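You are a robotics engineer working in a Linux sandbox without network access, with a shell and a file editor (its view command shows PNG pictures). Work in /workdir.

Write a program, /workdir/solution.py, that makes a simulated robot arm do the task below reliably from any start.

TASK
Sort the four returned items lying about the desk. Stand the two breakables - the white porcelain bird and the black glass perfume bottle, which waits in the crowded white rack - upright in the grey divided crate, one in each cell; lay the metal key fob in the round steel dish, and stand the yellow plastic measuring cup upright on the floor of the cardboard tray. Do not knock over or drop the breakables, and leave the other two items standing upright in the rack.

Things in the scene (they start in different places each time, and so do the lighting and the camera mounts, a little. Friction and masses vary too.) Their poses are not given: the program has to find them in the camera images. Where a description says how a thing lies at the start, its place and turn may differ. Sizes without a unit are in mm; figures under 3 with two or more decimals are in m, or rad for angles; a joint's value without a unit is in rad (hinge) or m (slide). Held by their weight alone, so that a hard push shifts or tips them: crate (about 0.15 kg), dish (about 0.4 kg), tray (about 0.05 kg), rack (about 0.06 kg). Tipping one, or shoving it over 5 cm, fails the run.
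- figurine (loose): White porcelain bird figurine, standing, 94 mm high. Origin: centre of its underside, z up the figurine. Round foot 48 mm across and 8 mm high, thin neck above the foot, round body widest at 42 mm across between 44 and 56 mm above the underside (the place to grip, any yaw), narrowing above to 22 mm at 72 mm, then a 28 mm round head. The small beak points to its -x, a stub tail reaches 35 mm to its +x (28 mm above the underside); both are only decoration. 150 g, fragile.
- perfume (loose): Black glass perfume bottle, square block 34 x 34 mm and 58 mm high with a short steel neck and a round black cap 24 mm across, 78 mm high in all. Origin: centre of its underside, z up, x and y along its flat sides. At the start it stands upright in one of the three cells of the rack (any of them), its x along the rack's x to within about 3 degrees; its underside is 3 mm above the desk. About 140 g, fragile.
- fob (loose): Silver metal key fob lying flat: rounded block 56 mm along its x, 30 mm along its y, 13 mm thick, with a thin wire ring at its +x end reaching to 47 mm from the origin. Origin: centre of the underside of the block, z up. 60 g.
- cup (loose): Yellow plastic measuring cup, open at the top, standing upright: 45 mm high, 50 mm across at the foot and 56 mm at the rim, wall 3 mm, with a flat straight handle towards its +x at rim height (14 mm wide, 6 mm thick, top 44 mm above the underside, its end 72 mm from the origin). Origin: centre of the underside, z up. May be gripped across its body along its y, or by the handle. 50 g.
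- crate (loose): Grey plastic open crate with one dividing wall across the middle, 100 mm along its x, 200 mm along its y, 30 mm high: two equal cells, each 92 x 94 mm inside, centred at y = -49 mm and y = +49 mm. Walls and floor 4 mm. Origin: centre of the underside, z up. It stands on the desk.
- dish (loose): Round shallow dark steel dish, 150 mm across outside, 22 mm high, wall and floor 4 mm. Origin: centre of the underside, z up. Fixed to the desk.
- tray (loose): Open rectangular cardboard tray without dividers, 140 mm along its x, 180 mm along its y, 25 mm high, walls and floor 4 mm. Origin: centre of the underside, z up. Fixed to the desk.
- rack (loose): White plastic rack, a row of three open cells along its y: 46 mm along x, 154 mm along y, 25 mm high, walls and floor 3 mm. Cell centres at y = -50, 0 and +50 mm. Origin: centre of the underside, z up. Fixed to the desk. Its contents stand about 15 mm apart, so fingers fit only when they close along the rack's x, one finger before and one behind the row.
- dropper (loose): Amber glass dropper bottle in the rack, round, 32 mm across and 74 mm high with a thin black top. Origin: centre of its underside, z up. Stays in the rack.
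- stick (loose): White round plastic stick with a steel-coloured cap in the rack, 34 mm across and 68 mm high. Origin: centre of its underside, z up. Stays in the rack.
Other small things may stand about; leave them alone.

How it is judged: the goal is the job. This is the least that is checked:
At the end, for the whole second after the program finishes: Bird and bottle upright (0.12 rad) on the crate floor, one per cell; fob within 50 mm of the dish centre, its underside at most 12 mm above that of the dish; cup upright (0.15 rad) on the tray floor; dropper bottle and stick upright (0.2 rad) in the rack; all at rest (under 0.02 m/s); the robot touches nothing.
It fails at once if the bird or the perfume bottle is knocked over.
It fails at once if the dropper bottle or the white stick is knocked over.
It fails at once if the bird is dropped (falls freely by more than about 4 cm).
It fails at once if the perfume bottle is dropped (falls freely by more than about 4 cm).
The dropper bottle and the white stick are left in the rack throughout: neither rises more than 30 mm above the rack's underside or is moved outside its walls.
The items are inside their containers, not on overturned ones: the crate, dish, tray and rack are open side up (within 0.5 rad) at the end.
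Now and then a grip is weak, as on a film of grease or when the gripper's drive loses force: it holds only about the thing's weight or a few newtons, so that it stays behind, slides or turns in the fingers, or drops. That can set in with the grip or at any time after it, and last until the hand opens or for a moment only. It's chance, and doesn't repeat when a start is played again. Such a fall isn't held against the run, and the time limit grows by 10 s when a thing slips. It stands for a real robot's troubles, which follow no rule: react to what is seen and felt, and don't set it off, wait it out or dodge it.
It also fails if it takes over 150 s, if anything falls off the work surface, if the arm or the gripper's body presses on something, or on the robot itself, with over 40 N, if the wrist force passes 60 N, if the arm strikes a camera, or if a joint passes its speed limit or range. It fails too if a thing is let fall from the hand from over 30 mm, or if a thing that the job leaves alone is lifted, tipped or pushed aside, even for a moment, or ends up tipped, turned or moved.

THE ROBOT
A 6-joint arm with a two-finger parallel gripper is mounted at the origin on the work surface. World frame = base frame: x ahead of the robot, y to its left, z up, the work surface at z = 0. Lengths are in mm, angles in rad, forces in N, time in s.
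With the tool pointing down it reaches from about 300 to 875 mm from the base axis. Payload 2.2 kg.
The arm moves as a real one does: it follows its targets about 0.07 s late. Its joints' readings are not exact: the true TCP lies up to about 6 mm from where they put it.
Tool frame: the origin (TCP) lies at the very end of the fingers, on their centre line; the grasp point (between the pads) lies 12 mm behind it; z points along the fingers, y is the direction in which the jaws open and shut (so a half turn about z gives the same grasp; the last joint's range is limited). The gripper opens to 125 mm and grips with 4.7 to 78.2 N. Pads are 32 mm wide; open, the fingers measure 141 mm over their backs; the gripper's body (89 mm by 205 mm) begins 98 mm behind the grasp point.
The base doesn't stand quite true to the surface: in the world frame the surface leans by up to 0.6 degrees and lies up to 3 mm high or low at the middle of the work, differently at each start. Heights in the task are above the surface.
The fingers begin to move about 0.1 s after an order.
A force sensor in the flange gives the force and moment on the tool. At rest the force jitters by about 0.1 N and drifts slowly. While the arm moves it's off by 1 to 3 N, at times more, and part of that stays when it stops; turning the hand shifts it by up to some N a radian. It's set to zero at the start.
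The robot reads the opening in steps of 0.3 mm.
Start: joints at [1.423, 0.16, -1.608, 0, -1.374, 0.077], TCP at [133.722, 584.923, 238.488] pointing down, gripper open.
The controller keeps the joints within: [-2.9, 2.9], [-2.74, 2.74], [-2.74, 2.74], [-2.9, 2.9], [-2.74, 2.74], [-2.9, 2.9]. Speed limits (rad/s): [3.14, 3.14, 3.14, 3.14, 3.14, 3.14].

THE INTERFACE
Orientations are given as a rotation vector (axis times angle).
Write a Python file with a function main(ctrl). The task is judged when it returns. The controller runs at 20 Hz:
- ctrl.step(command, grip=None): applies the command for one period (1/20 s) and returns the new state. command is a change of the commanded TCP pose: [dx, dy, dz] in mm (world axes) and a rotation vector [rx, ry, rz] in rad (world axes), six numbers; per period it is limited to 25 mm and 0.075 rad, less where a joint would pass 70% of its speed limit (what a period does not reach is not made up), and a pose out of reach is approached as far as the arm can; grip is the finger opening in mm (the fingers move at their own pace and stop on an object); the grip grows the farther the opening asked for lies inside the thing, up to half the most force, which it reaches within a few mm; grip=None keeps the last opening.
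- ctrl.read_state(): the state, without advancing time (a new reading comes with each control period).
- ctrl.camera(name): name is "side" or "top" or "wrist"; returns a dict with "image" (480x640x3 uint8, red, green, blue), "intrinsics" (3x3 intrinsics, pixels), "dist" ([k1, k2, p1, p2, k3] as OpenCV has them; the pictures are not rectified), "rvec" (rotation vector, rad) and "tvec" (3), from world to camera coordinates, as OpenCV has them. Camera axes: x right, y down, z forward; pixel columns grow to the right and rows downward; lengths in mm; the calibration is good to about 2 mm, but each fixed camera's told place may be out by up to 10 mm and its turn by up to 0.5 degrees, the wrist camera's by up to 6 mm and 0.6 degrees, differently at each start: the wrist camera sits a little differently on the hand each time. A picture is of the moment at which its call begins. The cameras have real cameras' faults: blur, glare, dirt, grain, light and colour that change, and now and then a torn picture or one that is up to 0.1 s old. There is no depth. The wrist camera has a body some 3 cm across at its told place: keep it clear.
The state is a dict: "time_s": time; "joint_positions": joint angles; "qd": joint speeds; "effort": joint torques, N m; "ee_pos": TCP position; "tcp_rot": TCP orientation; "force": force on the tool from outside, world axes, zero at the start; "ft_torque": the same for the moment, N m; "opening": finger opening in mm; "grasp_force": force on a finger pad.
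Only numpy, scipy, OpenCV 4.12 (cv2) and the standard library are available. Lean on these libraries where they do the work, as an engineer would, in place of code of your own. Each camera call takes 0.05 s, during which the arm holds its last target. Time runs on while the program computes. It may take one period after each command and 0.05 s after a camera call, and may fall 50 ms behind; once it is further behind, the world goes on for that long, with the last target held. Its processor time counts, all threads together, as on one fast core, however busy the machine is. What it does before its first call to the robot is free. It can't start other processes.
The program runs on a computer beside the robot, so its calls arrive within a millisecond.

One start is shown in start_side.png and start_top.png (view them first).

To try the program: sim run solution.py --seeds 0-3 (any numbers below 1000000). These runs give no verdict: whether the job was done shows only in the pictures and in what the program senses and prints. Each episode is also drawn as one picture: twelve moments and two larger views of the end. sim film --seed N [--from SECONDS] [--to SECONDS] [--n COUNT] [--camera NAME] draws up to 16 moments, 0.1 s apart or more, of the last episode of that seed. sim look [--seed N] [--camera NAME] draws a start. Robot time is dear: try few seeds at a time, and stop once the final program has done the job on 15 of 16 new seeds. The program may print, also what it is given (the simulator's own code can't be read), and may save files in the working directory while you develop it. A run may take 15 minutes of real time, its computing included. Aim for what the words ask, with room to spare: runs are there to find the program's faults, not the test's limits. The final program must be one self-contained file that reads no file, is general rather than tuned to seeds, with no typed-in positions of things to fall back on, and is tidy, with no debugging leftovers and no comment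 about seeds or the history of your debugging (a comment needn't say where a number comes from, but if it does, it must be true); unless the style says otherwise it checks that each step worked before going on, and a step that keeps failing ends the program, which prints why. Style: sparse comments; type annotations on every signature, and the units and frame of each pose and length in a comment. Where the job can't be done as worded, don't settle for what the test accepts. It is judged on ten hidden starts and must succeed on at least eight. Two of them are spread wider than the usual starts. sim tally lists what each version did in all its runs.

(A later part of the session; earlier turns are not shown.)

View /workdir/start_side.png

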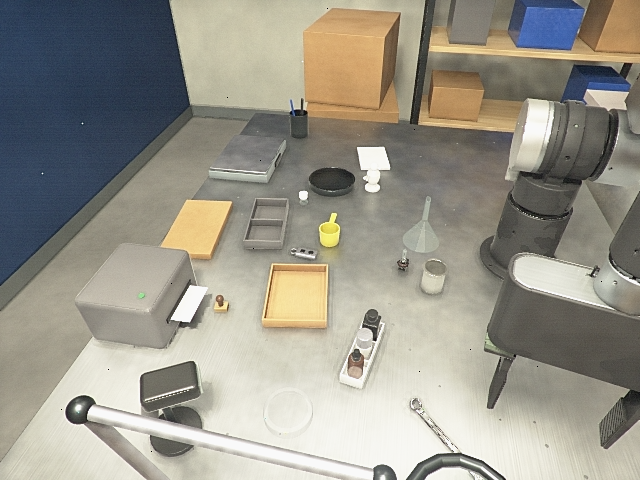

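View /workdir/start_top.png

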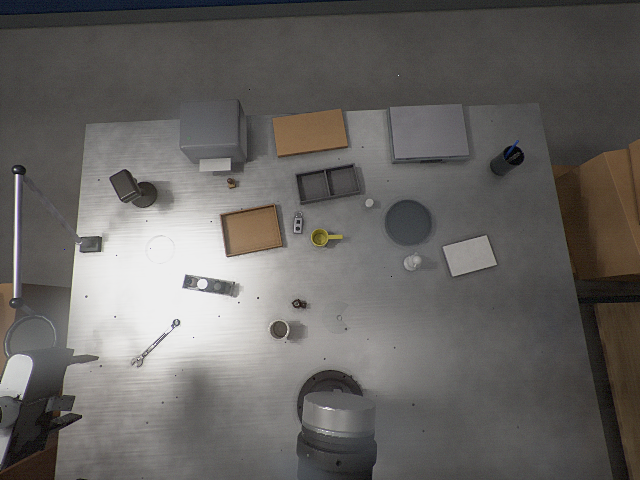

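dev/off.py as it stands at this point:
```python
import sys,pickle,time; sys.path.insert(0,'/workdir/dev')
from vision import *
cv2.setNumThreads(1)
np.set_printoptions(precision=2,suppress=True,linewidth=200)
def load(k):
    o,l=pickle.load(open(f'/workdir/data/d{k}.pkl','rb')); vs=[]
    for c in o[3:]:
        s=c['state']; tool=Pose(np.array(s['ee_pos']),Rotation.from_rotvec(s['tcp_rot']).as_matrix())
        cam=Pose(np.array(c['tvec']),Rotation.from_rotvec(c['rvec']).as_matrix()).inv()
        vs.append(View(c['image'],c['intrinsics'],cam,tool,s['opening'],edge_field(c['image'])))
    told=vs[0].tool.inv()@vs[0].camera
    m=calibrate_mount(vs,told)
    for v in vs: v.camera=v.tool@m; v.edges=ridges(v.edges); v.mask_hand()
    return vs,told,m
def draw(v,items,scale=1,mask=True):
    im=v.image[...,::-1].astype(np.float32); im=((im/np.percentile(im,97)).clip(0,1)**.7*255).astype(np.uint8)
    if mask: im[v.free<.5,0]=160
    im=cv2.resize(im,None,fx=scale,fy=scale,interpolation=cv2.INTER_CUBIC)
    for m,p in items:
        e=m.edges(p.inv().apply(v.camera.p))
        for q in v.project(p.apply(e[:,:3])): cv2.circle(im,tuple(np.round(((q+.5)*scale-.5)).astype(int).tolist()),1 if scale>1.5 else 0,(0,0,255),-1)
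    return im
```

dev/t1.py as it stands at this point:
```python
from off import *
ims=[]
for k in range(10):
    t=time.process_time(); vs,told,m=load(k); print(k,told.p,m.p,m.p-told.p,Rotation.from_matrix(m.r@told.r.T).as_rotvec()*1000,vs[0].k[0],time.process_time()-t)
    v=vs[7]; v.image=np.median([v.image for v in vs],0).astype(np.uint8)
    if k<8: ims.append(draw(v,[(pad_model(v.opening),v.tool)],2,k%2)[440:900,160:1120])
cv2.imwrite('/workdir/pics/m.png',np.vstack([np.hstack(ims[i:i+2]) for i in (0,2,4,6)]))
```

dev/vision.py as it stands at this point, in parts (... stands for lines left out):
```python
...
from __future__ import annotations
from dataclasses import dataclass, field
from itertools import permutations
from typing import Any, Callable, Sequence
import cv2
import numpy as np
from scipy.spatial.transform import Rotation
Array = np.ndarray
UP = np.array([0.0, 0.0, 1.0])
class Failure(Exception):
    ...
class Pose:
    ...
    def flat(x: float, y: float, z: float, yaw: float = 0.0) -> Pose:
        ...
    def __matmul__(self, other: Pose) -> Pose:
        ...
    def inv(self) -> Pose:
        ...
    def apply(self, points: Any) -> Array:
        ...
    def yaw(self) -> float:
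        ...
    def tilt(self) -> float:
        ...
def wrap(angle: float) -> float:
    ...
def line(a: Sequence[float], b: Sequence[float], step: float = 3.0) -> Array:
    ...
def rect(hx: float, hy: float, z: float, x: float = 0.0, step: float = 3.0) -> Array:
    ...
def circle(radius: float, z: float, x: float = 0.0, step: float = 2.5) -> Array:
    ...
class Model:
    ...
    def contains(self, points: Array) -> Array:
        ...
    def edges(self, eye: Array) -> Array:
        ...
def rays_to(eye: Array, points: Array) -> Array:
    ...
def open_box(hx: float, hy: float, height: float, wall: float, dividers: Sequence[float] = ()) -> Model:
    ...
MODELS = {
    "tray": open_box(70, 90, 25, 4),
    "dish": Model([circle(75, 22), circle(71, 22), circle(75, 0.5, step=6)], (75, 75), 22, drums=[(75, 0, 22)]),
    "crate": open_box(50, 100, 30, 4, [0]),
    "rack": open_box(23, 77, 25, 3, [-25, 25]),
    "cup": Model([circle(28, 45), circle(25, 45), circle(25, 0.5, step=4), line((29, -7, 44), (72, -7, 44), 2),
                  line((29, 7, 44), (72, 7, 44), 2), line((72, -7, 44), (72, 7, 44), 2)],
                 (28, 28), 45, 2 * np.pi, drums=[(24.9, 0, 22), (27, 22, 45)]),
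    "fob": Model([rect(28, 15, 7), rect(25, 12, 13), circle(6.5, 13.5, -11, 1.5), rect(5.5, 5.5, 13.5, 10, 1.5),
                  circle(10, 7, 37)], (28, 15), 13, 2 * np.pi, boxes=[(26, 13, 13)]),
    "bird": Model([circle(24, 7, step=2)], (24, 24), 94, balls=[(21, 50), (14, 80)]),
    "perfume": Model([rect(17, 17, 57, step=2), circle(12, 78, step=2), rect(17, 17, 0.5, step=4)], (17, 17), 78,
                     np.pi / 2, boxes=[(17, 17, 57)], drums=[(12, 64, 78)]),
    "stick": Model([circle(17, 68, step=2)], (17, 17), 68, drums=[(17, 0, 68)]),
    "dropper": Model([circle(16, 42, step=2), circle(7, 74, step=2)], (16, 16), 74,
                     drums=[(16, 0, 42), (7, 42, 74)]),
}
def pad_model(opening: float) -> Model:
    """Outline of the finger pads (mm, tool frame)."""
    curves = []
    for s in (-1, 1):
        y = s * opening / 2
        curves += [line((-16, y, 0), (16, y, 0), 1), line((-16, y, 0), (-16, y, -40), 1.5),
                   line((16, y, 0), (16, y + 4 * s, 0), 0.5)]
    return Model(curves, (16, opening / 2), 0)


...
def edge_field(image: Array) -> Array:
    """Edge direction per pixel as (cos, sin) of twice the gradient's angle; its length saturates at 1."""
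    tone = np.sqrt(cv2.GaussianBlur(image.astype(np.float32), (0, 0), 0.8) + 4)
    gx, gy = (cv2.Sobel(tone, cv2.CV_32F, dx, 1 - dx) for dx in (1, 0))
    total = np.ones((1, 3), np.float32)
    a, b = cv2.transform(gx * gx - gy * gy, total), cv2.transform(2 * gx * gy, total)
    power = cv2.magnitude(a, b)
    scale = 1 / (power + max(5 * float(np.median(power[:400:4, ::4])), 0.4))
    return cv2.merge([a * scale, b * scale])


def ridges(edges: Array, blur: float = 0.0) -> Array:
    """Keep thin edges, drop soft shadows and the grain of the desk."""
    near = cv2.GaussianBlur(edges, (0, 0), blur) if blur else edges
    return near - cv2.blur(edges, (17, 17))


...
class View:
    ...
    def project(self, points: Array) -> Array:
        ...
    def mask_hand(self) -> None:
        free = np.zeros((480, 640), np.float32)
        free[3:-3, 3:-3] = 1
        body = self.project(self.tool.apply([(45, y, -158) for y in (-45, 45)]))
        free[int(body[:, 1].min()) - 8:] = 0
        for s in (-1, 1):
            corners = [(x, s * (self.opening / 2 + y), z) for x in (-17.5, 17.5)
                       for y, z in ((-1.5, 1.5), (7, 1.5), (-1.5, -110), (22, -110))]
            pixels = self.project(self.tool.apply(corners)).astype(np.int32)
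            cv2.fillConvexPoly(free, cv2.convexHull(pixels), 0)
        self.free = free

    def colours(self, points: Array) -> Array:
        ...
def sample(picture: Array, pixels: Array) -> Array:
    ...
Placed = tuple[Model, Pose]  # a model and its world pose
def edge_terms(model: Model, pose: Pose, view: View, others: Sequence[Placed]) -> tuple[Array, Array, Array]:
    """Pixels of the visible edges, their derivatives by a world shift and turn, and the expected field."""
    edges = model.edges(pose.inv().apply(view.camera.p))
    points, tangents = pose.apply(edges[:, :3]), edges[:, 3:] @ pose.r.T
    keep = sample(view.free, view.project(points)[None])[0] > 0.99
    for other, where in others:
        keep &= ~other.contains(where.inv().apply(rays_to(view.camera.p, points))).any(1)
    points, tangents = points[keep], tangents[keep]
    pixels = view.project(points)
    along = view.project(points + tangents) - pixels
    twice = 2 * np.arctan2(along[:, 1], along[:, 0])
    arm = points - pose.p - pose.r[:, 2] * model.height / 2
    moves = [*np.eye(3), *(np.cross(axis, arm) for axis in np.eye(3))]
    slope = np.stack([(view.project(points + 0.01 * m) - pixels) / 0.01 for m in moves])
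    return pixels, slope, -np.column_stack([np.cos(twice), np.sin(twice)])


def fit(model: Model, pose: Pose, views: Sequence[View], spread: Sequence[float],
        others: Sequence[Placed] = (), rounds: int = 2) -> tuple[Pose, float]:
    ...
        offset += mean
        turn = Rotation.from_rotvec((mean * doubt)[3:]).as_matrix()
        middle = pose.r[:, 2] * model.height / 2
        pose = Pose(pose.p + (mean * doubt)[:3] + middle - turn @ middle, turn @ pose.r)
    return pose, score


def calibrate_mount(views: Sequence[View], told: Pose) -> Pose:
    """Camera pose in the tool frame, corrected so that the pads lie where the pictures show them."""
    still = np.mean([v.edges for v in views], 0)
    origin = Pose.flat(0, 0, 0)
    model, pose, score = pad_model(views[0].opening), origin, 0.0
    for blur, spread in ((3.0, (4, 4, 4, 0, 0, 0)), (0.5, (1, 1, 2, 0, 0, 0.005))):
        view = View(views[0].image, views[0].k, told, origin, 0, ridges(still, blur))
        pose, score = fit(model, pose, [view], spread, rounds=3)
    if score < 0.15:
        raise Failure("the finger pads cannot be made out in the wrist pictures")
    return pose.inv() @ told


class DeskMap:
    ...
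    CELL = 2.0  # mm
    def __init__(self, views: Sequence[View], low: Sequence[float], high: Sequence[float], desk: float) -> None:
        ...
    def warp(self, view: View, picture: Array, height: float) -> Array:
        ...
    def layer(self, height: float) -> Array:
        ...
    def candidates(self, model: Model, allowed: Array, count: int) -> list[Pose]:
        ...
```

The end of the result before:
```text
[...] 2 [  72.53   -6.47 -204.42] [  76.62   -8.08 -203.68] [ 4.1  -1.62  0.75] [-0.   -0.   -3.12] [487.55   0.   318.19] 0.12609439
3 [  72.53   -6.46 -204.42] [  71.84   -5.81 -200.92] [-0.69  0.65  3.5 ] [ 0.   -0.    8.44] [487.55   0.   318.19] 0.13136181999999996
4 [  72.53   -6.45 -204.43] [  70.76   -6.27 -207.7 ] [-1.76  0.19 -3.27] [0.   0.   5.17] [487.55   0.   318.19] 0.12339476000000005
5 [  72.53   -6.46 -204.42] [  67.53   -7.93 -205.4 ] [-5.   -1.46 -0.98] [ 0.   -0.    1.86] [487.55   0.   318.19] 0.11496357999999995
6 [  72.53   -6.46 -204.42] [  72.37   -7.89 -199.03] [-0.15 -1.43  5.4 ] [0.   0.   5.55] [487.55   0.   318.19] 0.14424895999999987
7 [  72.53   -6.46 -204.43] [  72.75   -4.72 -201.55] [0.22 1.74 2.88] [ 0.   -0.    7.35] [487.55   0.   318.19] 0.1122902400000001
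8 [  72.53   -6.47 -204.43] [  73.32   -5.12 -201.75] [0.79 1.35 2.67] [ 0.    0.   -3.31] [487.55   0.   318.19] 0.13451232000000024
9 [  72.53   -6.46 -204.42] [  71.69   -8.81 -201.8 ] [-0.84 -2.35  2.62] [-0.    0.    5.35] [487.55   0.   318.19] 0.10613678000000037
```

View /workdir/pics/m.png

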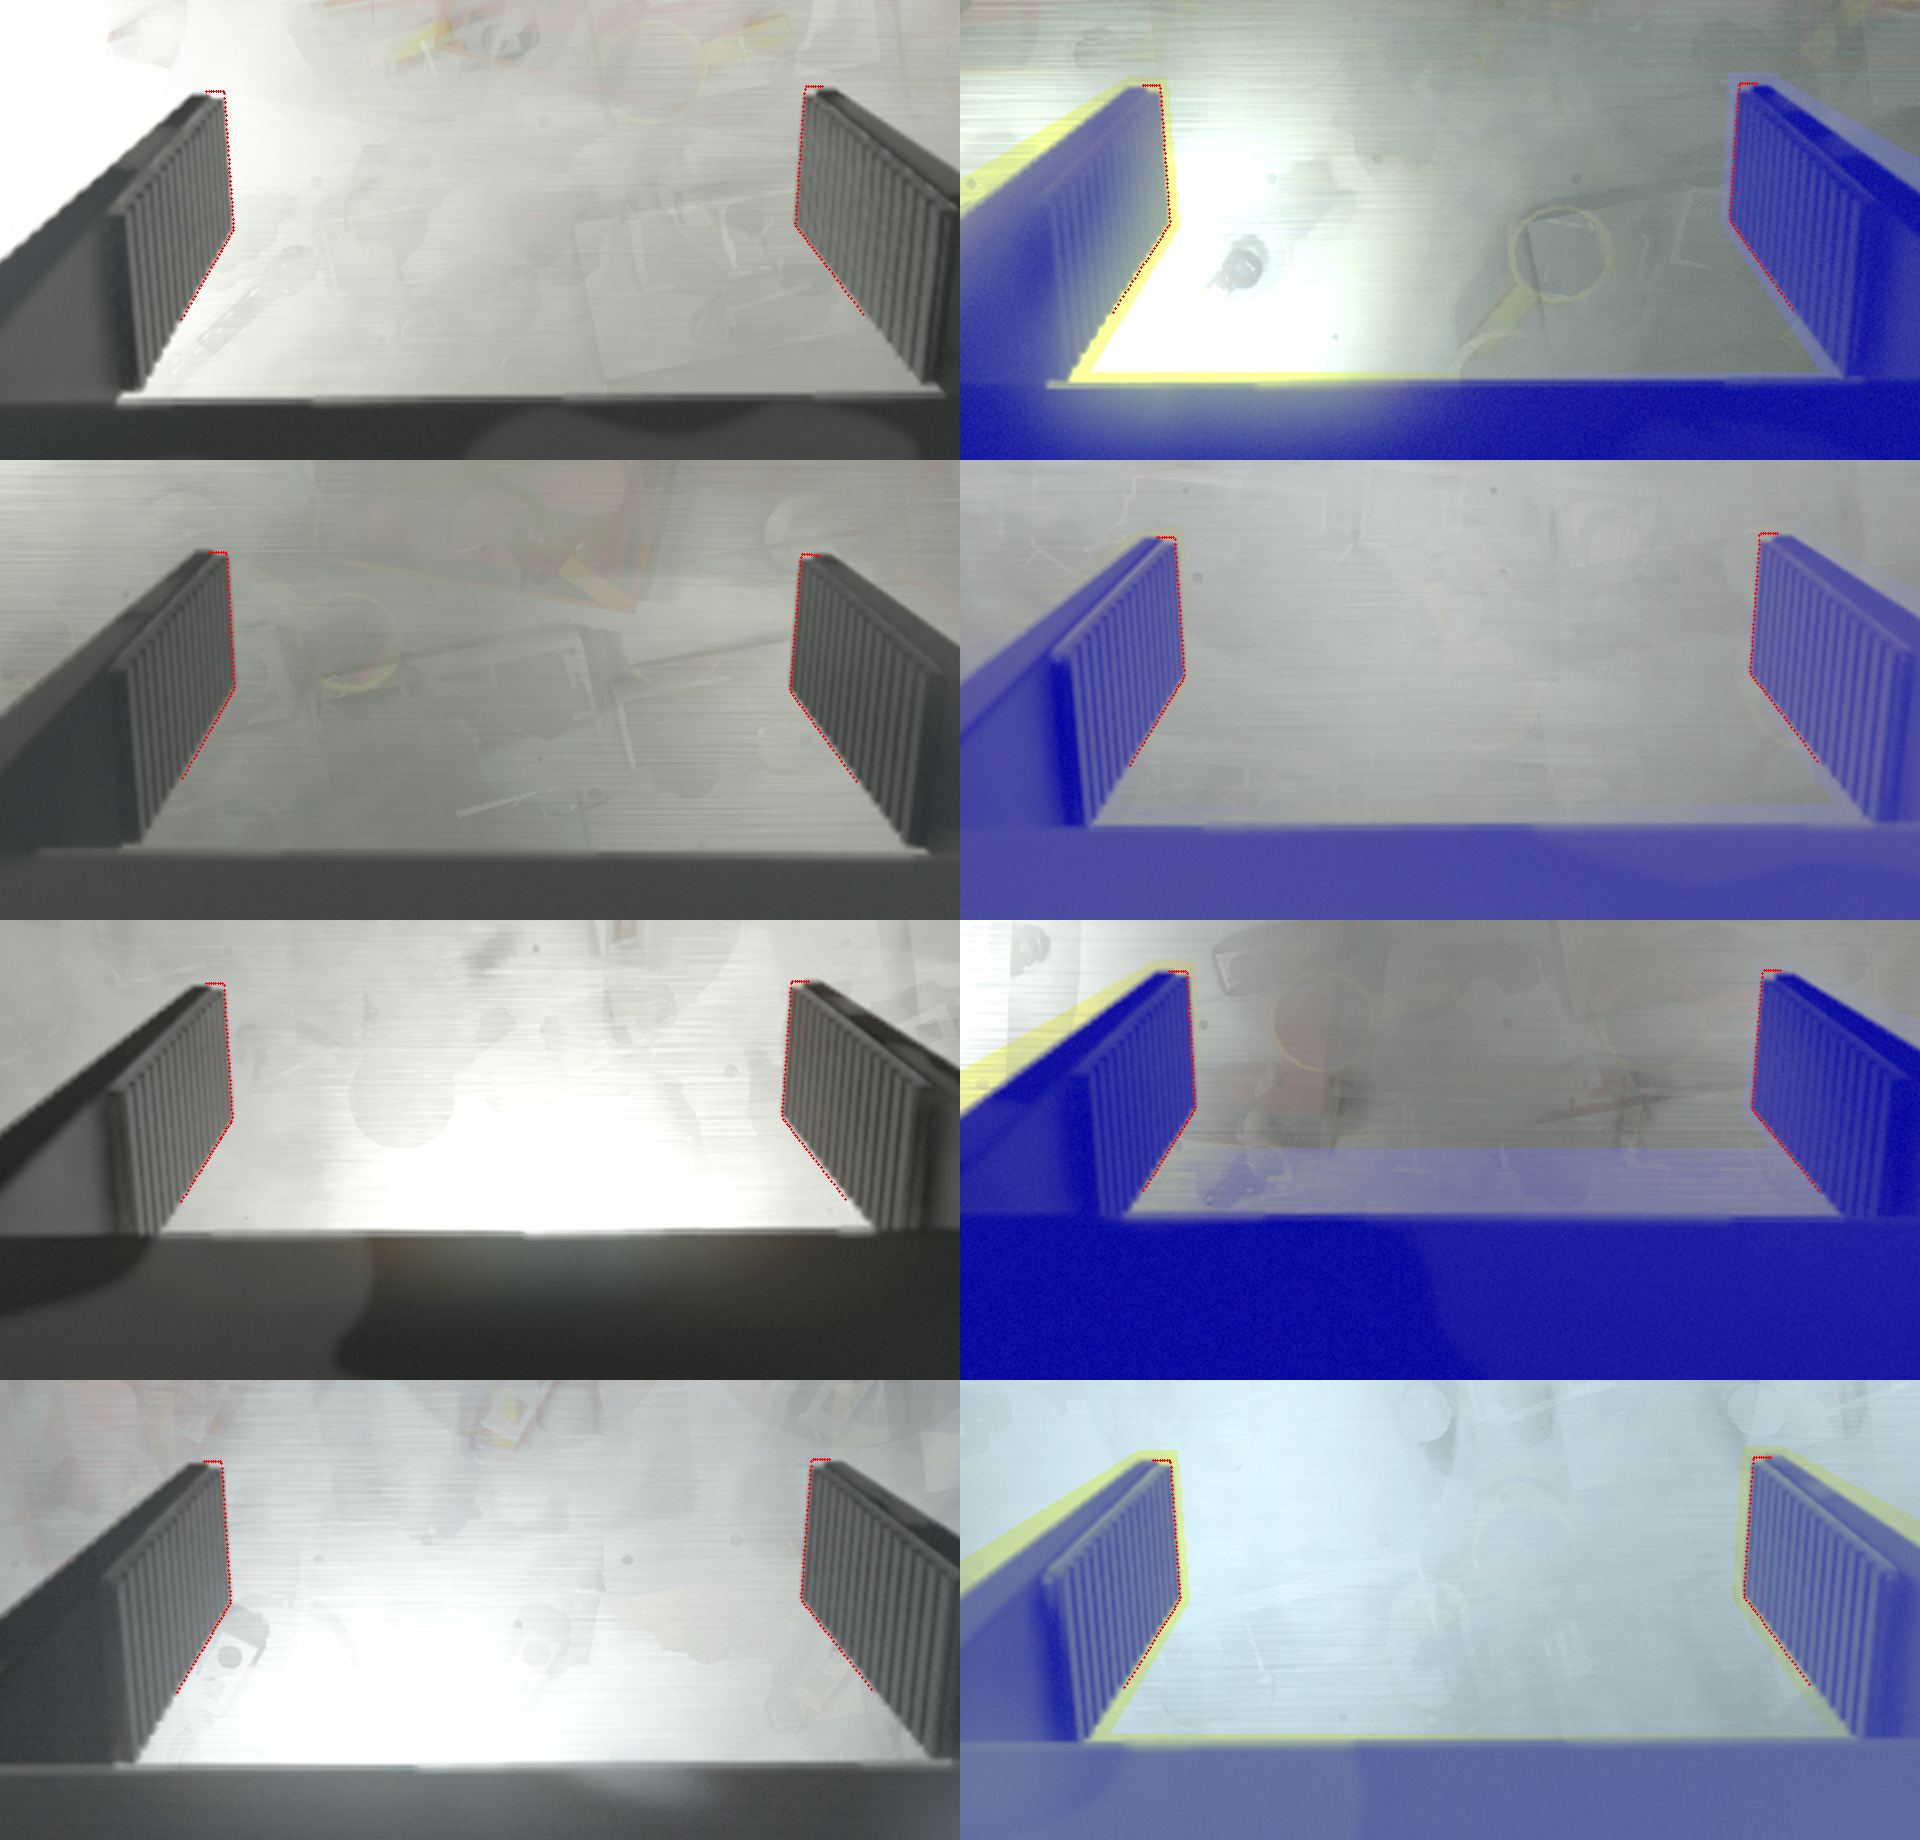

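```bash
cd /workdir/dev; sed -i 's/line((-16, y, 0), (16, y, 0), 1), line((-16, y, 0), (-16, y, -40), 1.5),/line((-16, y, -1.5), (15, y, -1.5), 1), line((-16, y, -1.5), (-16, y, -40), 1.5),/; s/line((16, y, 0), (16, y + 4 \* s, 0), 0.5)/line((15.5, y, -1), (15.5, y + 5 * s, -1), 0.5)/; s/(45, y, -158)/(45, y, -156)/' vision.py
cat > t2.py <<'E'
from off import *
ims=[]
for k in range(10):
    vs,told,m=load(k); t=time.process_time()
    dm=DeskMap(vs,(250,-500),(830,500),0)
    allowed=np.ones(dm.xy.shape[:2],bool); found={}
    print('seed',k,m.p-told.p)
    for n in ('tray','dish','crate','rack','cup','fob','bird'):
        M=MODELS[n]; res=[]
        for c in dm.candidates(M,allowed,3):
            res.append(fit(M,c,vs,(2,2,3,0,0,0.03 if M.period else 0)))
        i=int(np.argmax([r[1] for r in res])); p=res[i][0]; found[n]=p
        print('  ',n,i,p.p,round(p.yaw,2),np.array([r[1] for r in res]),round(time.process_time()-t,2))
        q=p.inv().apply(np.dstack([dm.xy,0*dm.xy[...,0]]))
        allowed&=~((abs(q[...,0])<M.half[0]+10)&(abs(q[...,1])<M.half[1]+10)) if M.period else np.hypot(q[...,0],q[...,1])>M.half[0]+10
    pickle.dump(found,open(f'../data/f{k}.pkl','wb'))
    ims.append(np.hstack([draw(vs[i],[(MODELS[n],p) for n,p in found.items()],1,False)[:420] for i in (8,2,6)]))
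cv2.imwrite('/workdir/pics/m.png',np.vstack(ims[:5]));cv2.imwrite('/workdir/pics/m2.png',np.vstack(ims[5:]))
E
OMP_NUM_THREADS=1 python3 t2.py
```

View /workdir/pics/m.png

```text
seed 0 [ 2.91 -0.95  1.65]
   tray 0 [597.54  98.88   5.86] 2.89 [0.23 0.13 0.14] 0.93
   dish 0 [585.   382.03   1.27] 0.0 [0.16 0.15 0.07] 1.09
   crate 0 [ 557.69 -292.42    1.36] 2.9 [0.21 0.13 0.17] 1.98
   rack 0 [448.54  16.89   3.81] 0.17 [0.21 0.15 0.14] 2.7
   cup 0 [544.27 -77.7    4.5 ] -1.24 [0.41 0.2  0.11] 3.88
   fob 0 [ 392.51 -159.19    4.07] 1.91 [0.42 0.26 0.23] 4.93
   bird 0 [469.3  225.36   5.69] 0.0 [0.27 0.12 0.12] 5.18
seed 1 [1.92 4.39 0.59]
   tray 0 [ 610.37 -105.79    2.18] 0.01 [0.27 0.16 0.16] 0.92
   dish 0 [ 562.85 -316.38    0.87] 0.0 [0.23 0.09 0.05] 1.08
   crate 0 [669.76 179.53  -1.08] 0.22 [0.23 0.14 0.16] 1.95
   rack 0 [ 437.17 -202.09    3.58] 2.95 [0.26 0.17 0.16] 2.62
   cup 0 [444.02 -59.97   3.3 ] 2.47 [0.43 0.22 0.1 ] 3.7
   fob 0 [520.25 163.95   3.31] 0.87 [0.37 0.2  0.16] 4.68
   bird 0 [507.49 365.78  -0.27] 0.0 [0.27 0.11 0.11] 4.91
seed 2 [ 3.88 -1.69 -0.78]
   tray 0 [ 577.59 -343.18    1.46] 2.96 [0.2  0.15 0.09] 0.87
   dish 0 [495.95 212.19   2.56] 0.0 [0.18 0.1  0.05] 1.08
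   crate 0 [681.25 -25.02   0.78] 2.94 [0.2  0.13 0.11] 1.95
   rack 0 [ 439.41 -147.59   -0.09] 0.23 [0.21 0.15 0.14] 2.64
   cup 0 [486.02  74.24   3.35] 0.97 [0.4  0.1  0.09] 3.73
   fob 0 [361.3  333.75   4.33] -1.26 [0.34 0.23 0.18] 4.75
   bird 0 [ 533.95 -171.3     0.92] 0.0 [0.28 0.09 0.09] 4.99
seed 3 [-0.58  0.3   2.1 ]
   tray 0 [647.98  -0.16   2.53] 0.0 [0.23 0.15 0.12] 0.97
   dish 0 [ 528.36 -301.97   -0.9 ] 0.0 [0.18 0.1  0.12] 1.12
   crate 0 [505.9  396.41   0.24] 0.04 [0.25 0.18 0.21] 2.02
   rack 0 [382.01 311.6    0.8 ] 3.01 [0.23 0.18 0.15] 2.7
   cup 0 [ 285.55 -359.05   -0.56] 0.43 [0.45 0.18 0.07] 3.8
   fob 0 [502.27 211.97   0.95] -2.24 [0.45 0.26 0.19] 4.8
   bird 0 [ 510.14 -174.18    1.58] 0.0 [0.24 0.1  0.1 ] 5.05
seed 4 [-1.8   0.2  -4.64]
   tray 0 [ 575.46 -326.04    2.2 ] -0.02 [0.23 0.18 0.1 ] 0.91
   dish 0 [579.79 284.44   2.78] 0.0 [0.14 0.09 0.05] 1.08
   crate 0 [614.93  -0.1    4.13] 2.93 [0.2  0.14 0.12] 1.95
   rack 1 [ 428.45 -409.7    -2.45] 1.76 [0.15 0.15 0.13] 2.57
   cup 0 [ 320.51 -292.16    3.48] -0.88 [0.44 0.16 0.14] 3.55
   fob 0 [498.97 111.43   5.34] -1.16 [0.37 0.21 0.18] 4.48
   bird 0 [493.18 -15.65   2.86] 0.0 [0.19 0.15 0.12] 4.72
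seed 5 [-4.89 -1.62 -2.55]
   tray 0 [517.29 316.18   3.66] 3.0 [0.3  0.11 0.14] 0.9
   dish 0 [687.1    1.23   3.05] 0.0 [0.24 0.07 0.05] 1.07
   crate 0 [ 627.4  -243.83   -1.93] 3.03 [0.3  0.14 0.19] 1.9
   rack 0 [448.24  -4.17   2.77] 3.08 [0.27 0.19 0.16] 2.53
   cup 0 [ 519.54 -101.57    1.4 ] -1.31 [0.42 0.17 0.11] 3.56
   fob 0 [382.77 269.9    4.23] -1.32 [0.46 0.27 0.22] 4.5
   bird 0 [ 463.64 -250.3     1.99] 0.0 [0.19 0.11 0.08] 4.75
seed 6 [ 0.12 -1.5   4.21]
   tray 0 [559.47 337.41   4.77] 0.17 [0.24 0.18 0.12] 0.92
   dish 0 [611.61 -17.55   5.48] 0.0 [0.2  0.07 0.05] 1.09
   crate 0 [ 593.83 -293.77    1.5 ] 3.08 [0.29 0.15 0.18] 1.99
   rack 0 [450.37  20.4    4.33] 2.99 [0.17 0.13 0.17] 2.66
   cup 0 [504.34 166.9    3.97] -0.01 [0.38 0.16 0.12] 3.74
   fob 0 [ 408.35 -185.6     5.7 ] 2.65 [0.46 0.29 0.23] 4.75
   bird 0 [362.11 371.92   0.8 ] 0.0 [0.36 0.11 0.07] 4.99
seed 7 [0.04 1.81 0.98]
   tray 0 [683.02 -76.32   3.95] 3.03 [0.22 0.18 0.14] 0.91
   dish 0 [560.09 415.19   2.25] 0.0 [0.14 0.13 0.06] 1.08
   crate 0 [ 577.56 -390.6    -1.72] 3.01 [0.22 0.17 0.12] 1.97
   rack 0 [ 432.82 -255.36    2.4 ] 0.25 [0.25 0.2  0.17] 2.66
   cup 0 [327.9  302.53   5.04] 2.22 [0.41 0.13 0.13] 3.71
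   fob 0 [547.98 -55.07   4.54] -1.21 [0.37 0.23 0.15] 4.77
   bird 0 [435.6   11.03   6.1 ] 0.0 [0.3  0.11 0.11] 5.02
seed 8 [0.73 1.27 1.27]
   tray 0 [656.94 237.71   0.74] 3.02 [0.2  0.14 0.11] 0.87
   dish 0 [ 558.52 -295.85    0.52] 0.0 [0.19 0.14 0.06] 1.04
   crate 0 [666.48 -58.    -0.09] 0.14 [0.2  0.14 0.15] 1.94
   rack 0 [467.33 204.72   1.01] 3.01 [0.2  0.12 0.13] 2.62
   cup 0 [ 390.21 -317.05    3.  ] 1.01 [0.46 0.16 0.12] 3.71
   fob 0 [552.24 -79.19   1.09] 2.05 [0.37 0.21 0.14] 4.79
   bird 0 [340.3  319.97  -1.15] 0.0 [0.31 0.13 0.09] 5.03
seed 9 [-0.8  -2.64  1.25]
   tray 0 [638.48  46.55   2.53] 2.92 [0.22 0.14 0.21] 0.91
   dish 0 [619.8  301.94   1.6 ] 0.0 [0.2  0.11 0.05] 1.09
   crate 0 [ 598.1  -241.45   -0.26] 0.13 [0.23 0.17 0.15] 2.05
   rack 0 [ 487.96 -259.37    1.68] 0.1 [0.28 0.19 0.18] 2.74
   cup 0 [460.29 300.67  -0.1 ] -0.79 [0.44 0.15 0.1 ] 3.88
   fob 0 [443.01  98.94   2.65] 2.53 [0.43 0.25 0.19] 4.85
   bird 0 [496.3  -55.69   1.02] 0.0 [0.24 0.1  0.12] 5.1
```

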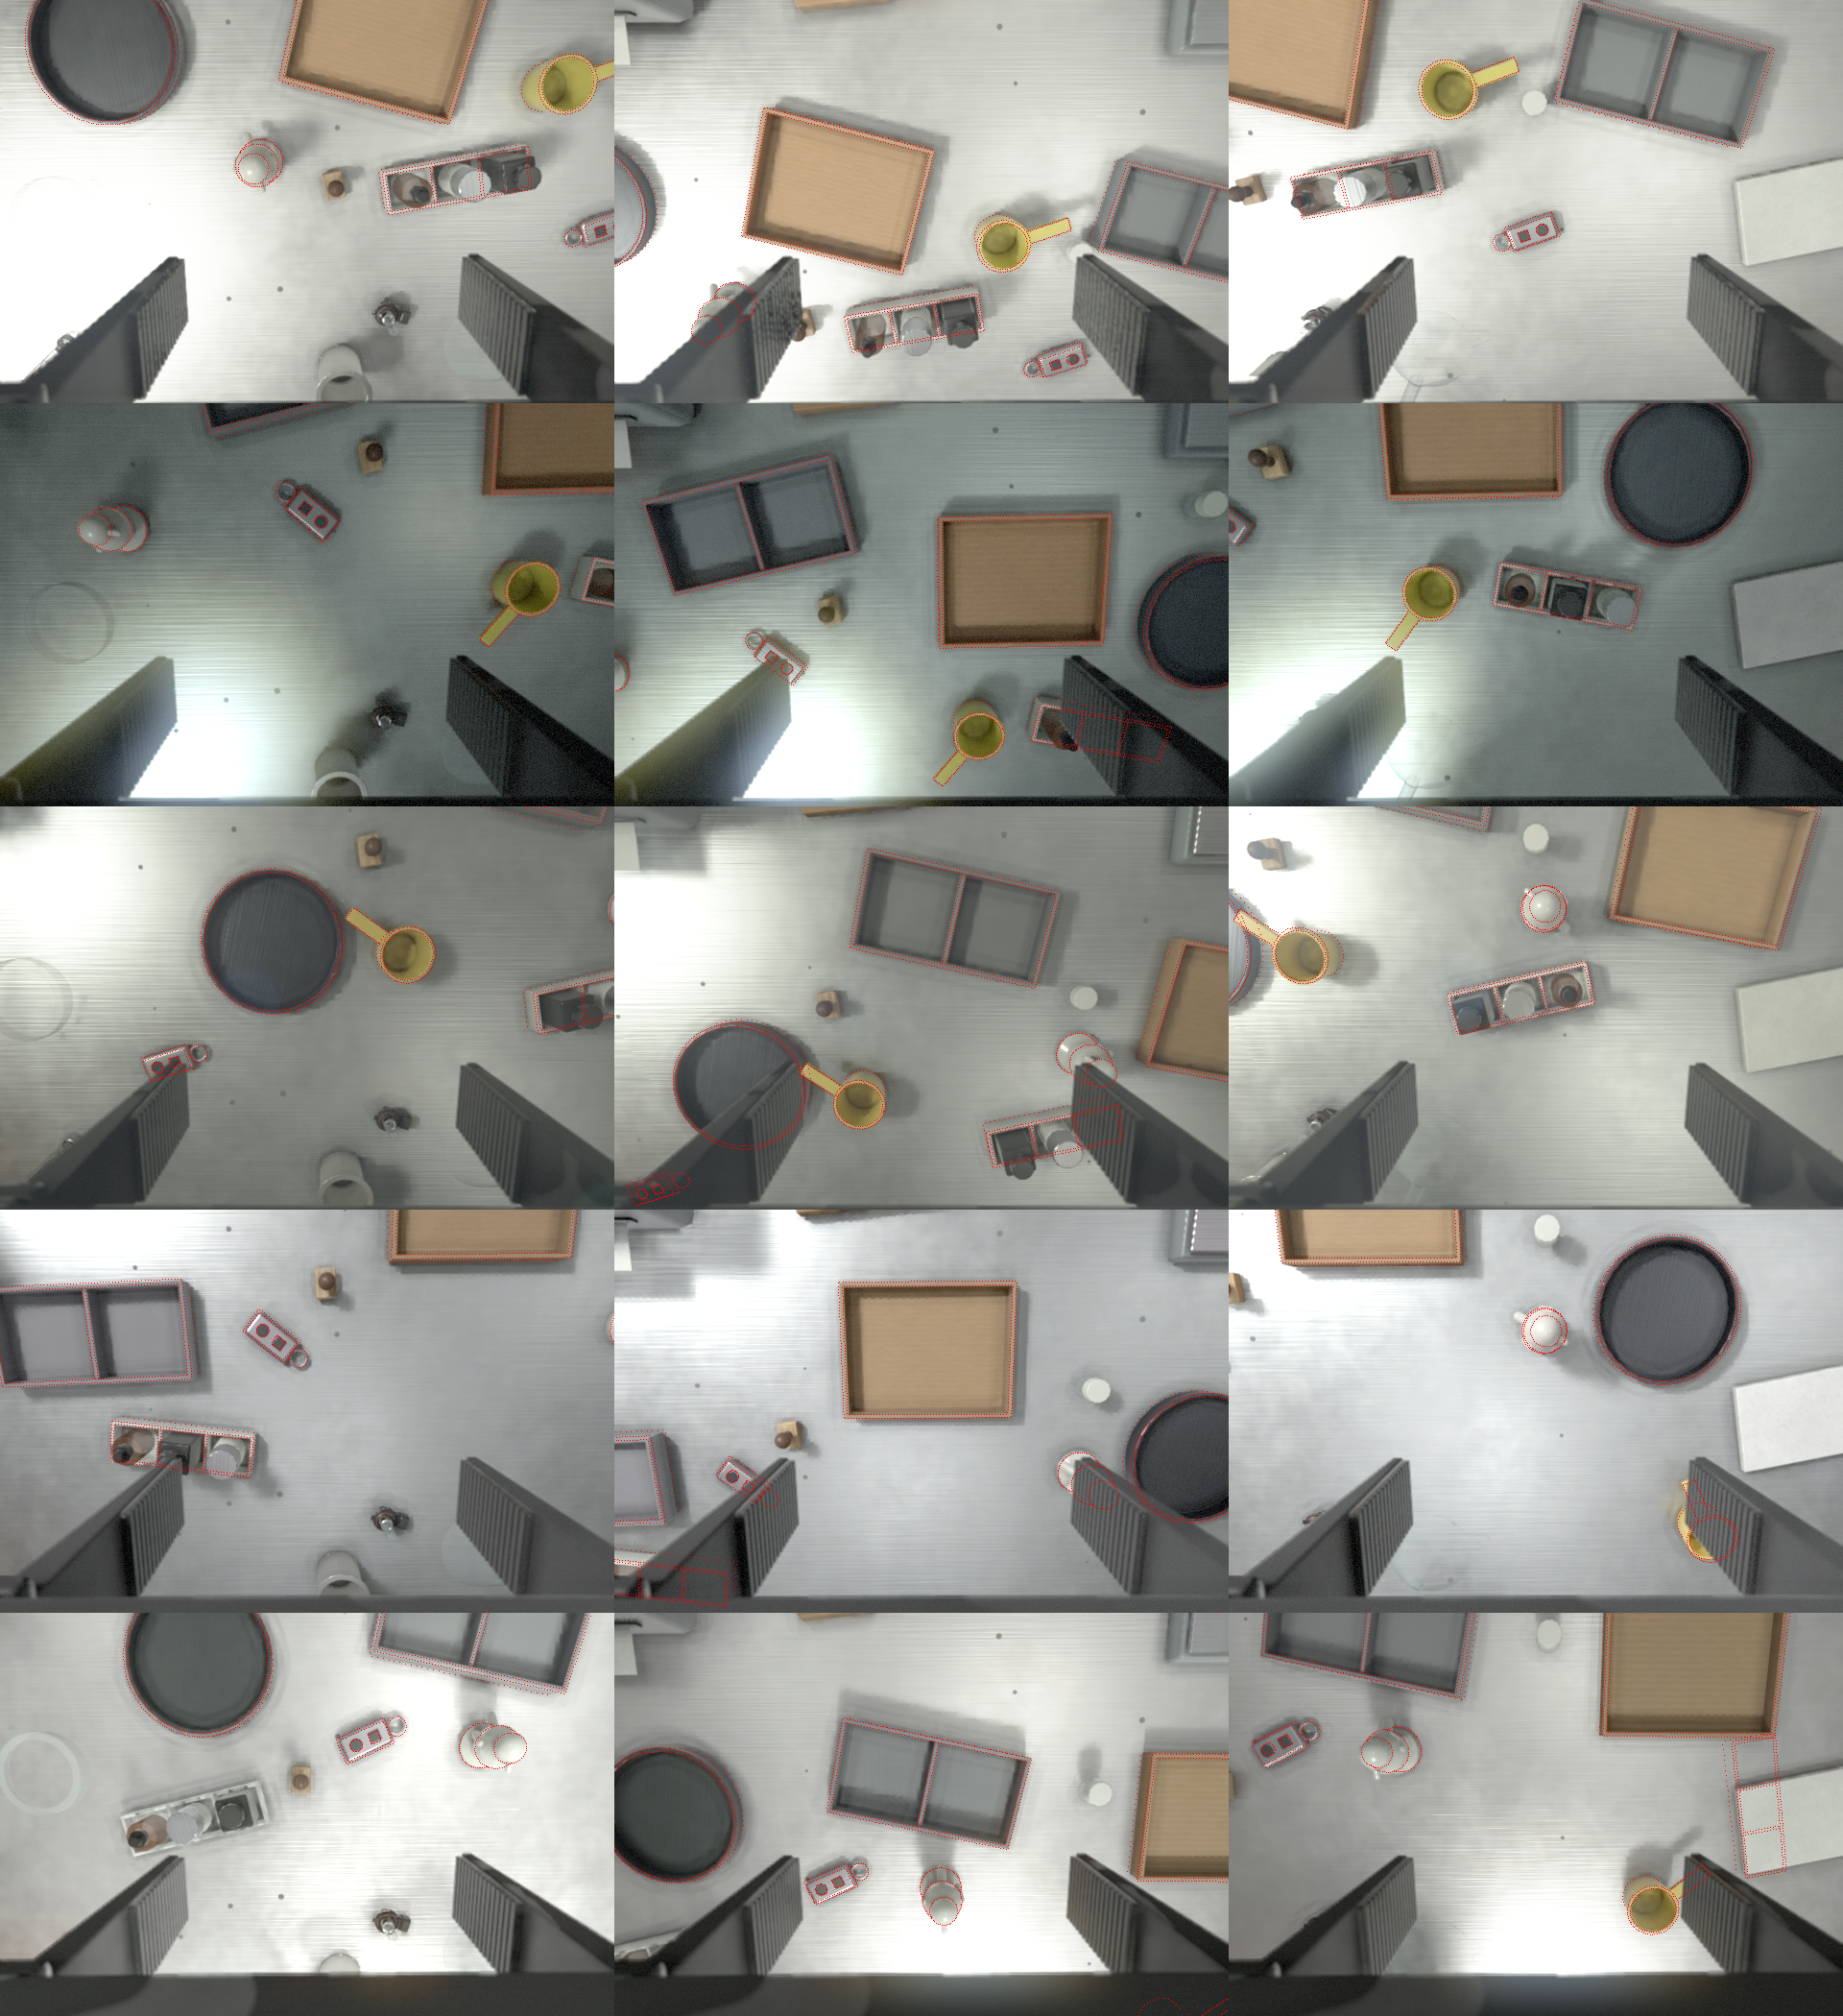

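```bash
cd /workdir/dev; python3 - <<'E'
s=open('vision.py').read()
s=s.replace('''def calibrate_mount(''','''def evidence(model: Model, pose: Pose, views: Sequence[View], others: Sequence[Placed] = ()) -> float:
    """Edge support in the weaker half of eight sectors round the model, so that a part match scores low."""
    total, count = np.zeros(8), np.zeros(8)
    for view in views:
        pixels, _, expected = edge_terms(model, pose, view, others)
        if len(pixels):
            arm = pixels - view.project(pose.apply(UP * model.height * 0.7))
            angle = np.arctan2(arm[:, 1], arm[:, 0]) - view.camera.yaw
            sector = np.floor(angle / (np.pi / 4)).astype(int) % 8
            total += np.bincount(sector, (sample(view.edges, pixels[None])[0] * expected).sum(1), 8)
            count += np.bincount(sector, minlength=8)
    return float(np.sort(total / (count + 3))[:4].mean())


def calibrate_mount(''')
s=s.replace('''    edges = model.edges(pose.inv().apply(view.camera.p))
    points, tangents = pose.apply(edges[:, :3]), edges[:, 3:] @ pose.r.T
    keep = sample(view.free, view.project(points)[None])[0] > 0.99
''','''    edges = model.edges(pose.inv().apply(view.camera.p))
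    points, tangents = pose.apply(edges[:, :3]), edges[:, 3:] @ pose.r.T
    keep = sample(view.free, view.project(points)[None])[0] > 0.99
''')
s=s.replace("cv2.blur(edges, (17, 17))","cv2.blur(edges, (WIN, WIN))").replace("UP = np","WIN=17;TAU=5;LOC=0\nUP = np",1)
s=s.replace("scale = 1 / (power + max(5 * float","scale = 1 / ((1-LOC)*power + LOC*cv2.GaussianBlur(power,(0,0),1.5)+ max(TAU * float")
open('vision.py','w').write(s)
E
cat > t3.py <<'E'
from off import *
import vision
vision.WIN,vision.TAU,vision.LOC=eval(sys.argv[1])
out={}
for k in range(10):
    vs,told,m=load(k); truth=pickle.load(open(f'../data/f{k}.pkl','rb'))
    if k==4: truth['rack']=Pose.flat(445,250,0)
    dm=DeskMap(vs,(250,-500),(830,500),0)
    allowed=np.ones(dm.xy.shape[:2],bool)
    for n in ('tray','dish','crate','rack','cup','fob','bird'):
        M=MODELS[n]; res=[]
        for c in dm.candidates(M,allowed,4):
            p,s=fit(M,c,vs,(2,2,3,0,0,0.03 if M.period else 0)); res.append((np.linalg.norm((p.p-truth[n].p)[:2])<(30 if k==4 and n=='rack' else 10),evidence(M,p,vs),p))
        out.setdefault(n,[]).append((max([r[1] for r in res if r[0]]+[0]),max([r[1] for r in res if not r[0]]+[0]),[r[0] for r in res+[(True,)]].index(True)))
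        p=truth[n]
        q=p.inv().apply(np.dstack([dm.xy,0*dm.xy[...,0]]))
        allowed&=~((abs(q[...,0])<M.half[0]+10)&(abs(q[...,1])<M.half[1]+10)) if M.period else np.hypot(q[...,0],q[...,1])>M.half[0]+10
print(sys.argv[1])
for n,a in out.items():
    a=np.array(a); print(f'{n:6}',a[:,0],a[:,1],a[:,2].astype(int),round((a[:,0]/(a[:,1]+1e-3)).min(),2))
E
export OMP_NUM_THREADS=1; for a in 17,5,0 41,5,0 41,5,0.7 41,2.5,0.9; do python3 t3.py $a > o_$a.txt & done; wait; cat o_*.txt; rm o_*.txt
```

```text
17,5,0
tray   [0.19 0.24 0.17 0.17 0.18 0.22 0.2  0.18 0.14 0.17] [0.11 0.13 0.13 0.1  0.15 0.09 0.06 0.13 0.09 0.06] [0 0 0 0 0 0 0 0 0 0] 1.13
dish   [0.1  0.2  0.1  0.14 0.11 0.21 0.14 0.07 0.14 0.11] [0.13 0.07 0.07 0.08 0.06 0.04 0.04 0.09 0.11 0.09] [0 0 0 0 0 0 0 0 0 0] 0.75
crate  [0.17 0.2  0.13 0.21 0.15 0.26 0.26 0.2  0.16 0.19] [0.1  0.1  0.04 0.13 0.11 0.06 0.07 0.1  0.09 0.06] [0 0 0 0 0 0 0 0 0 0] 1.39
rack   [0.11 0.18 0.1  0.04 0.   0.21 0.07 0.15 0.13 0.17] [0.11 0.14 0.08 0.09 0.07 0.16 0.11 0.12 0.09 0.15] [0 0 0 0 4 0 0 0 0 0] 0.0
cup    [0.35 0.35 0.33 0.34 0.38 0.36 0.27 0.34 0.35 0.39] [0.04 0.03 0.05 0.1  0.07 0.02 0.05 0.08 0.03 0.01] [0 0 0 0 0 0 0 0 0 0] 3.33
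fob    [0.22 0.18 0.19 0.27 0.2  0.31 0.3  0.22 0.22 0.25] [0.12 0.1  0.12 0.17 0.12 0.17 0.23 0.15 0.11 0.2 ] [0 0 0 0 0 0 0 0 0 0] 1.26
bird   [0.21 0.18 0.17 0.14 0.15 0.11 0.28 0.23 0.17 0.18] [0.05 0.05 0.05 0.06 0.04 0.03 0.01 0.04 0.07 0.02] [0 0 0 0 0 0 0 0 0 0] 2.28
41,2.5,0.9
tray   [0.59 0.59 0.41 0.59 0.65 0.61 0.59 0.44 0.33 0.47] [0.21 0.21 0.23 0.24 0.32 0.21 0.2  0.26 0.22 0.21] [0 0 0 0 0 0 0 0 0 0] 1.51
dish   [0.36 0.55 0.3  0.53 0.34 0.4  0.39 0.49 0.34 0.32] [0.3  0.13 0.21 0.23 0.17 0.13 0.1  0.25 0.26 0.24] [0 0 0 0 0 0 0 0 0 0] 1.19
crate  [0.52 0.47 0.42 0.53 0.54 0.65 0.71 0.48 0.41 0.6 ] [0.25 0.2  0.23 0.33 0.14 0.13 0.21 0.16 0.26 0.1 ] [0 0 0 0 0 0 0 0 0 0] 1.59
rack   [0.38 0.45 0.24 0.11 0.23 0.5  0.21 0.37 0.29 0.44] [0.25 0.32 0.22 0.21 0.35 0.35 0.25 0.21 0.23 0.34] [0 0 0 0 3 0 0 0 0 0] 0.55
cup    [0.68 0.8  0.62 0.72 0.76 0.71 0.63 0.64 0.64 0.71] [0.06 0.   0.16 0.22 0.17 0.07 0.11 0.23 0.11 0.19] [0 0 0 0 0 0 0 0 0 0] 2.8
fob    [0.61 0.51 0.47 0.74 0.5  0.72 0.76 0.52 0.4  0.65] [0.25 0.2  0.25 0.33 0.3  0.3  0.38 0.25 0.21 0.38] [0 0 0 0 0 0 0 0 0 0] 1.67
bird   [0.47 0.33 0.36 0.34 0.29 0.27 0.52 0.42 0.39 0.43] [0.14 0.13 0.1  0.07 0.18 0.05 0.11 0.1  0.07 0.07] [0 0 0 0 0 0 0 0 0 0] 1.6
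41,5,0.7
tray   [0.54 0.52 0.39 0.54 0.6  0.57 0.54 0.41 0.31 0.44] [0.18 0.19 0.21 0.2  0.3  0.18 0.17 0.25 0.18 0.17] [0 0 0 0 0 0 0 0 0 0] 1.62
dish   [0.33 0.49 0.28 0.49 0.35 0.4  0.35 0.45 0.34 0.28] [0.27 0.09 0.18 0.21 0.13 0.1  0.07 0.24 0.23 0.21] [0 0 0 0 0 0 0 0 0 0] 1.19
crate  [0.46 0.42 0.39 0.48 0.48 0.58 0.63 0.44 0.39 0.53] [0.09 0.09 0.09 0.3  0.12 0.1  0.18 0.14 0.22 0.1 ] [0 0 0 0 0 0 0 0 0 0] 1.58
rack   [0.35 0.4  0.23 0.14 0.21 0.46 0.19 0.33 0.28 0.41] [0.23 0.29 0.22 0.19 0.31 0.32 0.22 0.2  0.22 0.31] [0 0 0 0 3 0 0 0 0 0] 0.67
cup    [0.63 0.7  0.59 0.66 0.7  0.66 0.58 0.61 0.61 0.66] [0.07 0.   0.08 0.2  0.16 0.05 0.09 0.2  0.11 0.12] [0 0 0 0 0 0 0 0 0 0] 3.08
fob    [0.57 0.46 0.44 0.67 0.45 0.66 0.67 0.48 0.38 0.58] [0.24 0.18 0.23 0.3  0.27 0.29 0.35 0.23 0.2  0.34] [0 0 0 0 0 0 0 0 0 0] 1.66
bird   [0.4  0.27 0.33 0.3  0.25 0.22 0.45 0.38 0.31 0.37] [0.12 0.12 0.09 0.06 0.17 0.06 0.09 0.09 0.12 0.08] [0 0 0 0 0 0 0 0 0 0] 1.48
41,5,0
tray   [0.39 0.43 0.38 0.37 0.4  0.44 0.43 0.35 0.29 0.36] [0.2  0.19 0.23 0.17 0.25 0.16 0.15 0.24 0.16 0.18] [0 0 0 0 0 0 0 0 0 0] 1.44
dish   [0.24 0.39 0.26 0.35 0.33 0.39 0.32 0.32 0.31 0.26] [0.25 0.08 0.16 0.19 0.11 0.08 0.06 0.22 0.21 0.17] [0 0 0 0 0 0 0 0 0 0] 0.98
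crate  [0.35 0.37 0.35 0.39 0.38 0.45 0.48 0.37 0.37 0.39] [0.1  0.1  0.1  0.21 0.11 0.09 0.14 0.1  0.2  0.09] [0 0 0 0 0 0 0 0 0 0] 1.84
rack   [0.29 0.35 0.21 0.1  0.17 0.41 0.18 0.3  0.29 0.34] [0.21 0.26 0.21 0.19 0.21 0.28 0.21 0.18 0.21 0.28] [0 0 0 0 2 0 0 0 0 0] 0.51
cup    [0.62 0.61 0.61 0.59 0.63 0.61 0.54 0.61 0.6  0.62] [0.07 0.02 0.05 0.21 0.14 0.05 0.09 0.2  0.1  0.05] [0 0 0 0 0 0 0 0 0 0] 2.8
fob    [0.48 0.43 0.41 0.56 0.38 0.57 0.54 0.47 0.44 0.49] [0.24 0.17 0.18 0.27 0.24 0.26 0.32 0.23 0.19 0.28] [0 0 0 0 0 0 0 0 0 0] 1.6
bird   [0.3  0.23 0.29 0.26 0.24 0.18 0.36 0.3  0.27 0.29] [0.12 0.1  0.1  0.06 0.19 0.08 0.08 0.07 0.04 0.08] [0 0 0 0 1 0 0 0 0 0] 1.25
```

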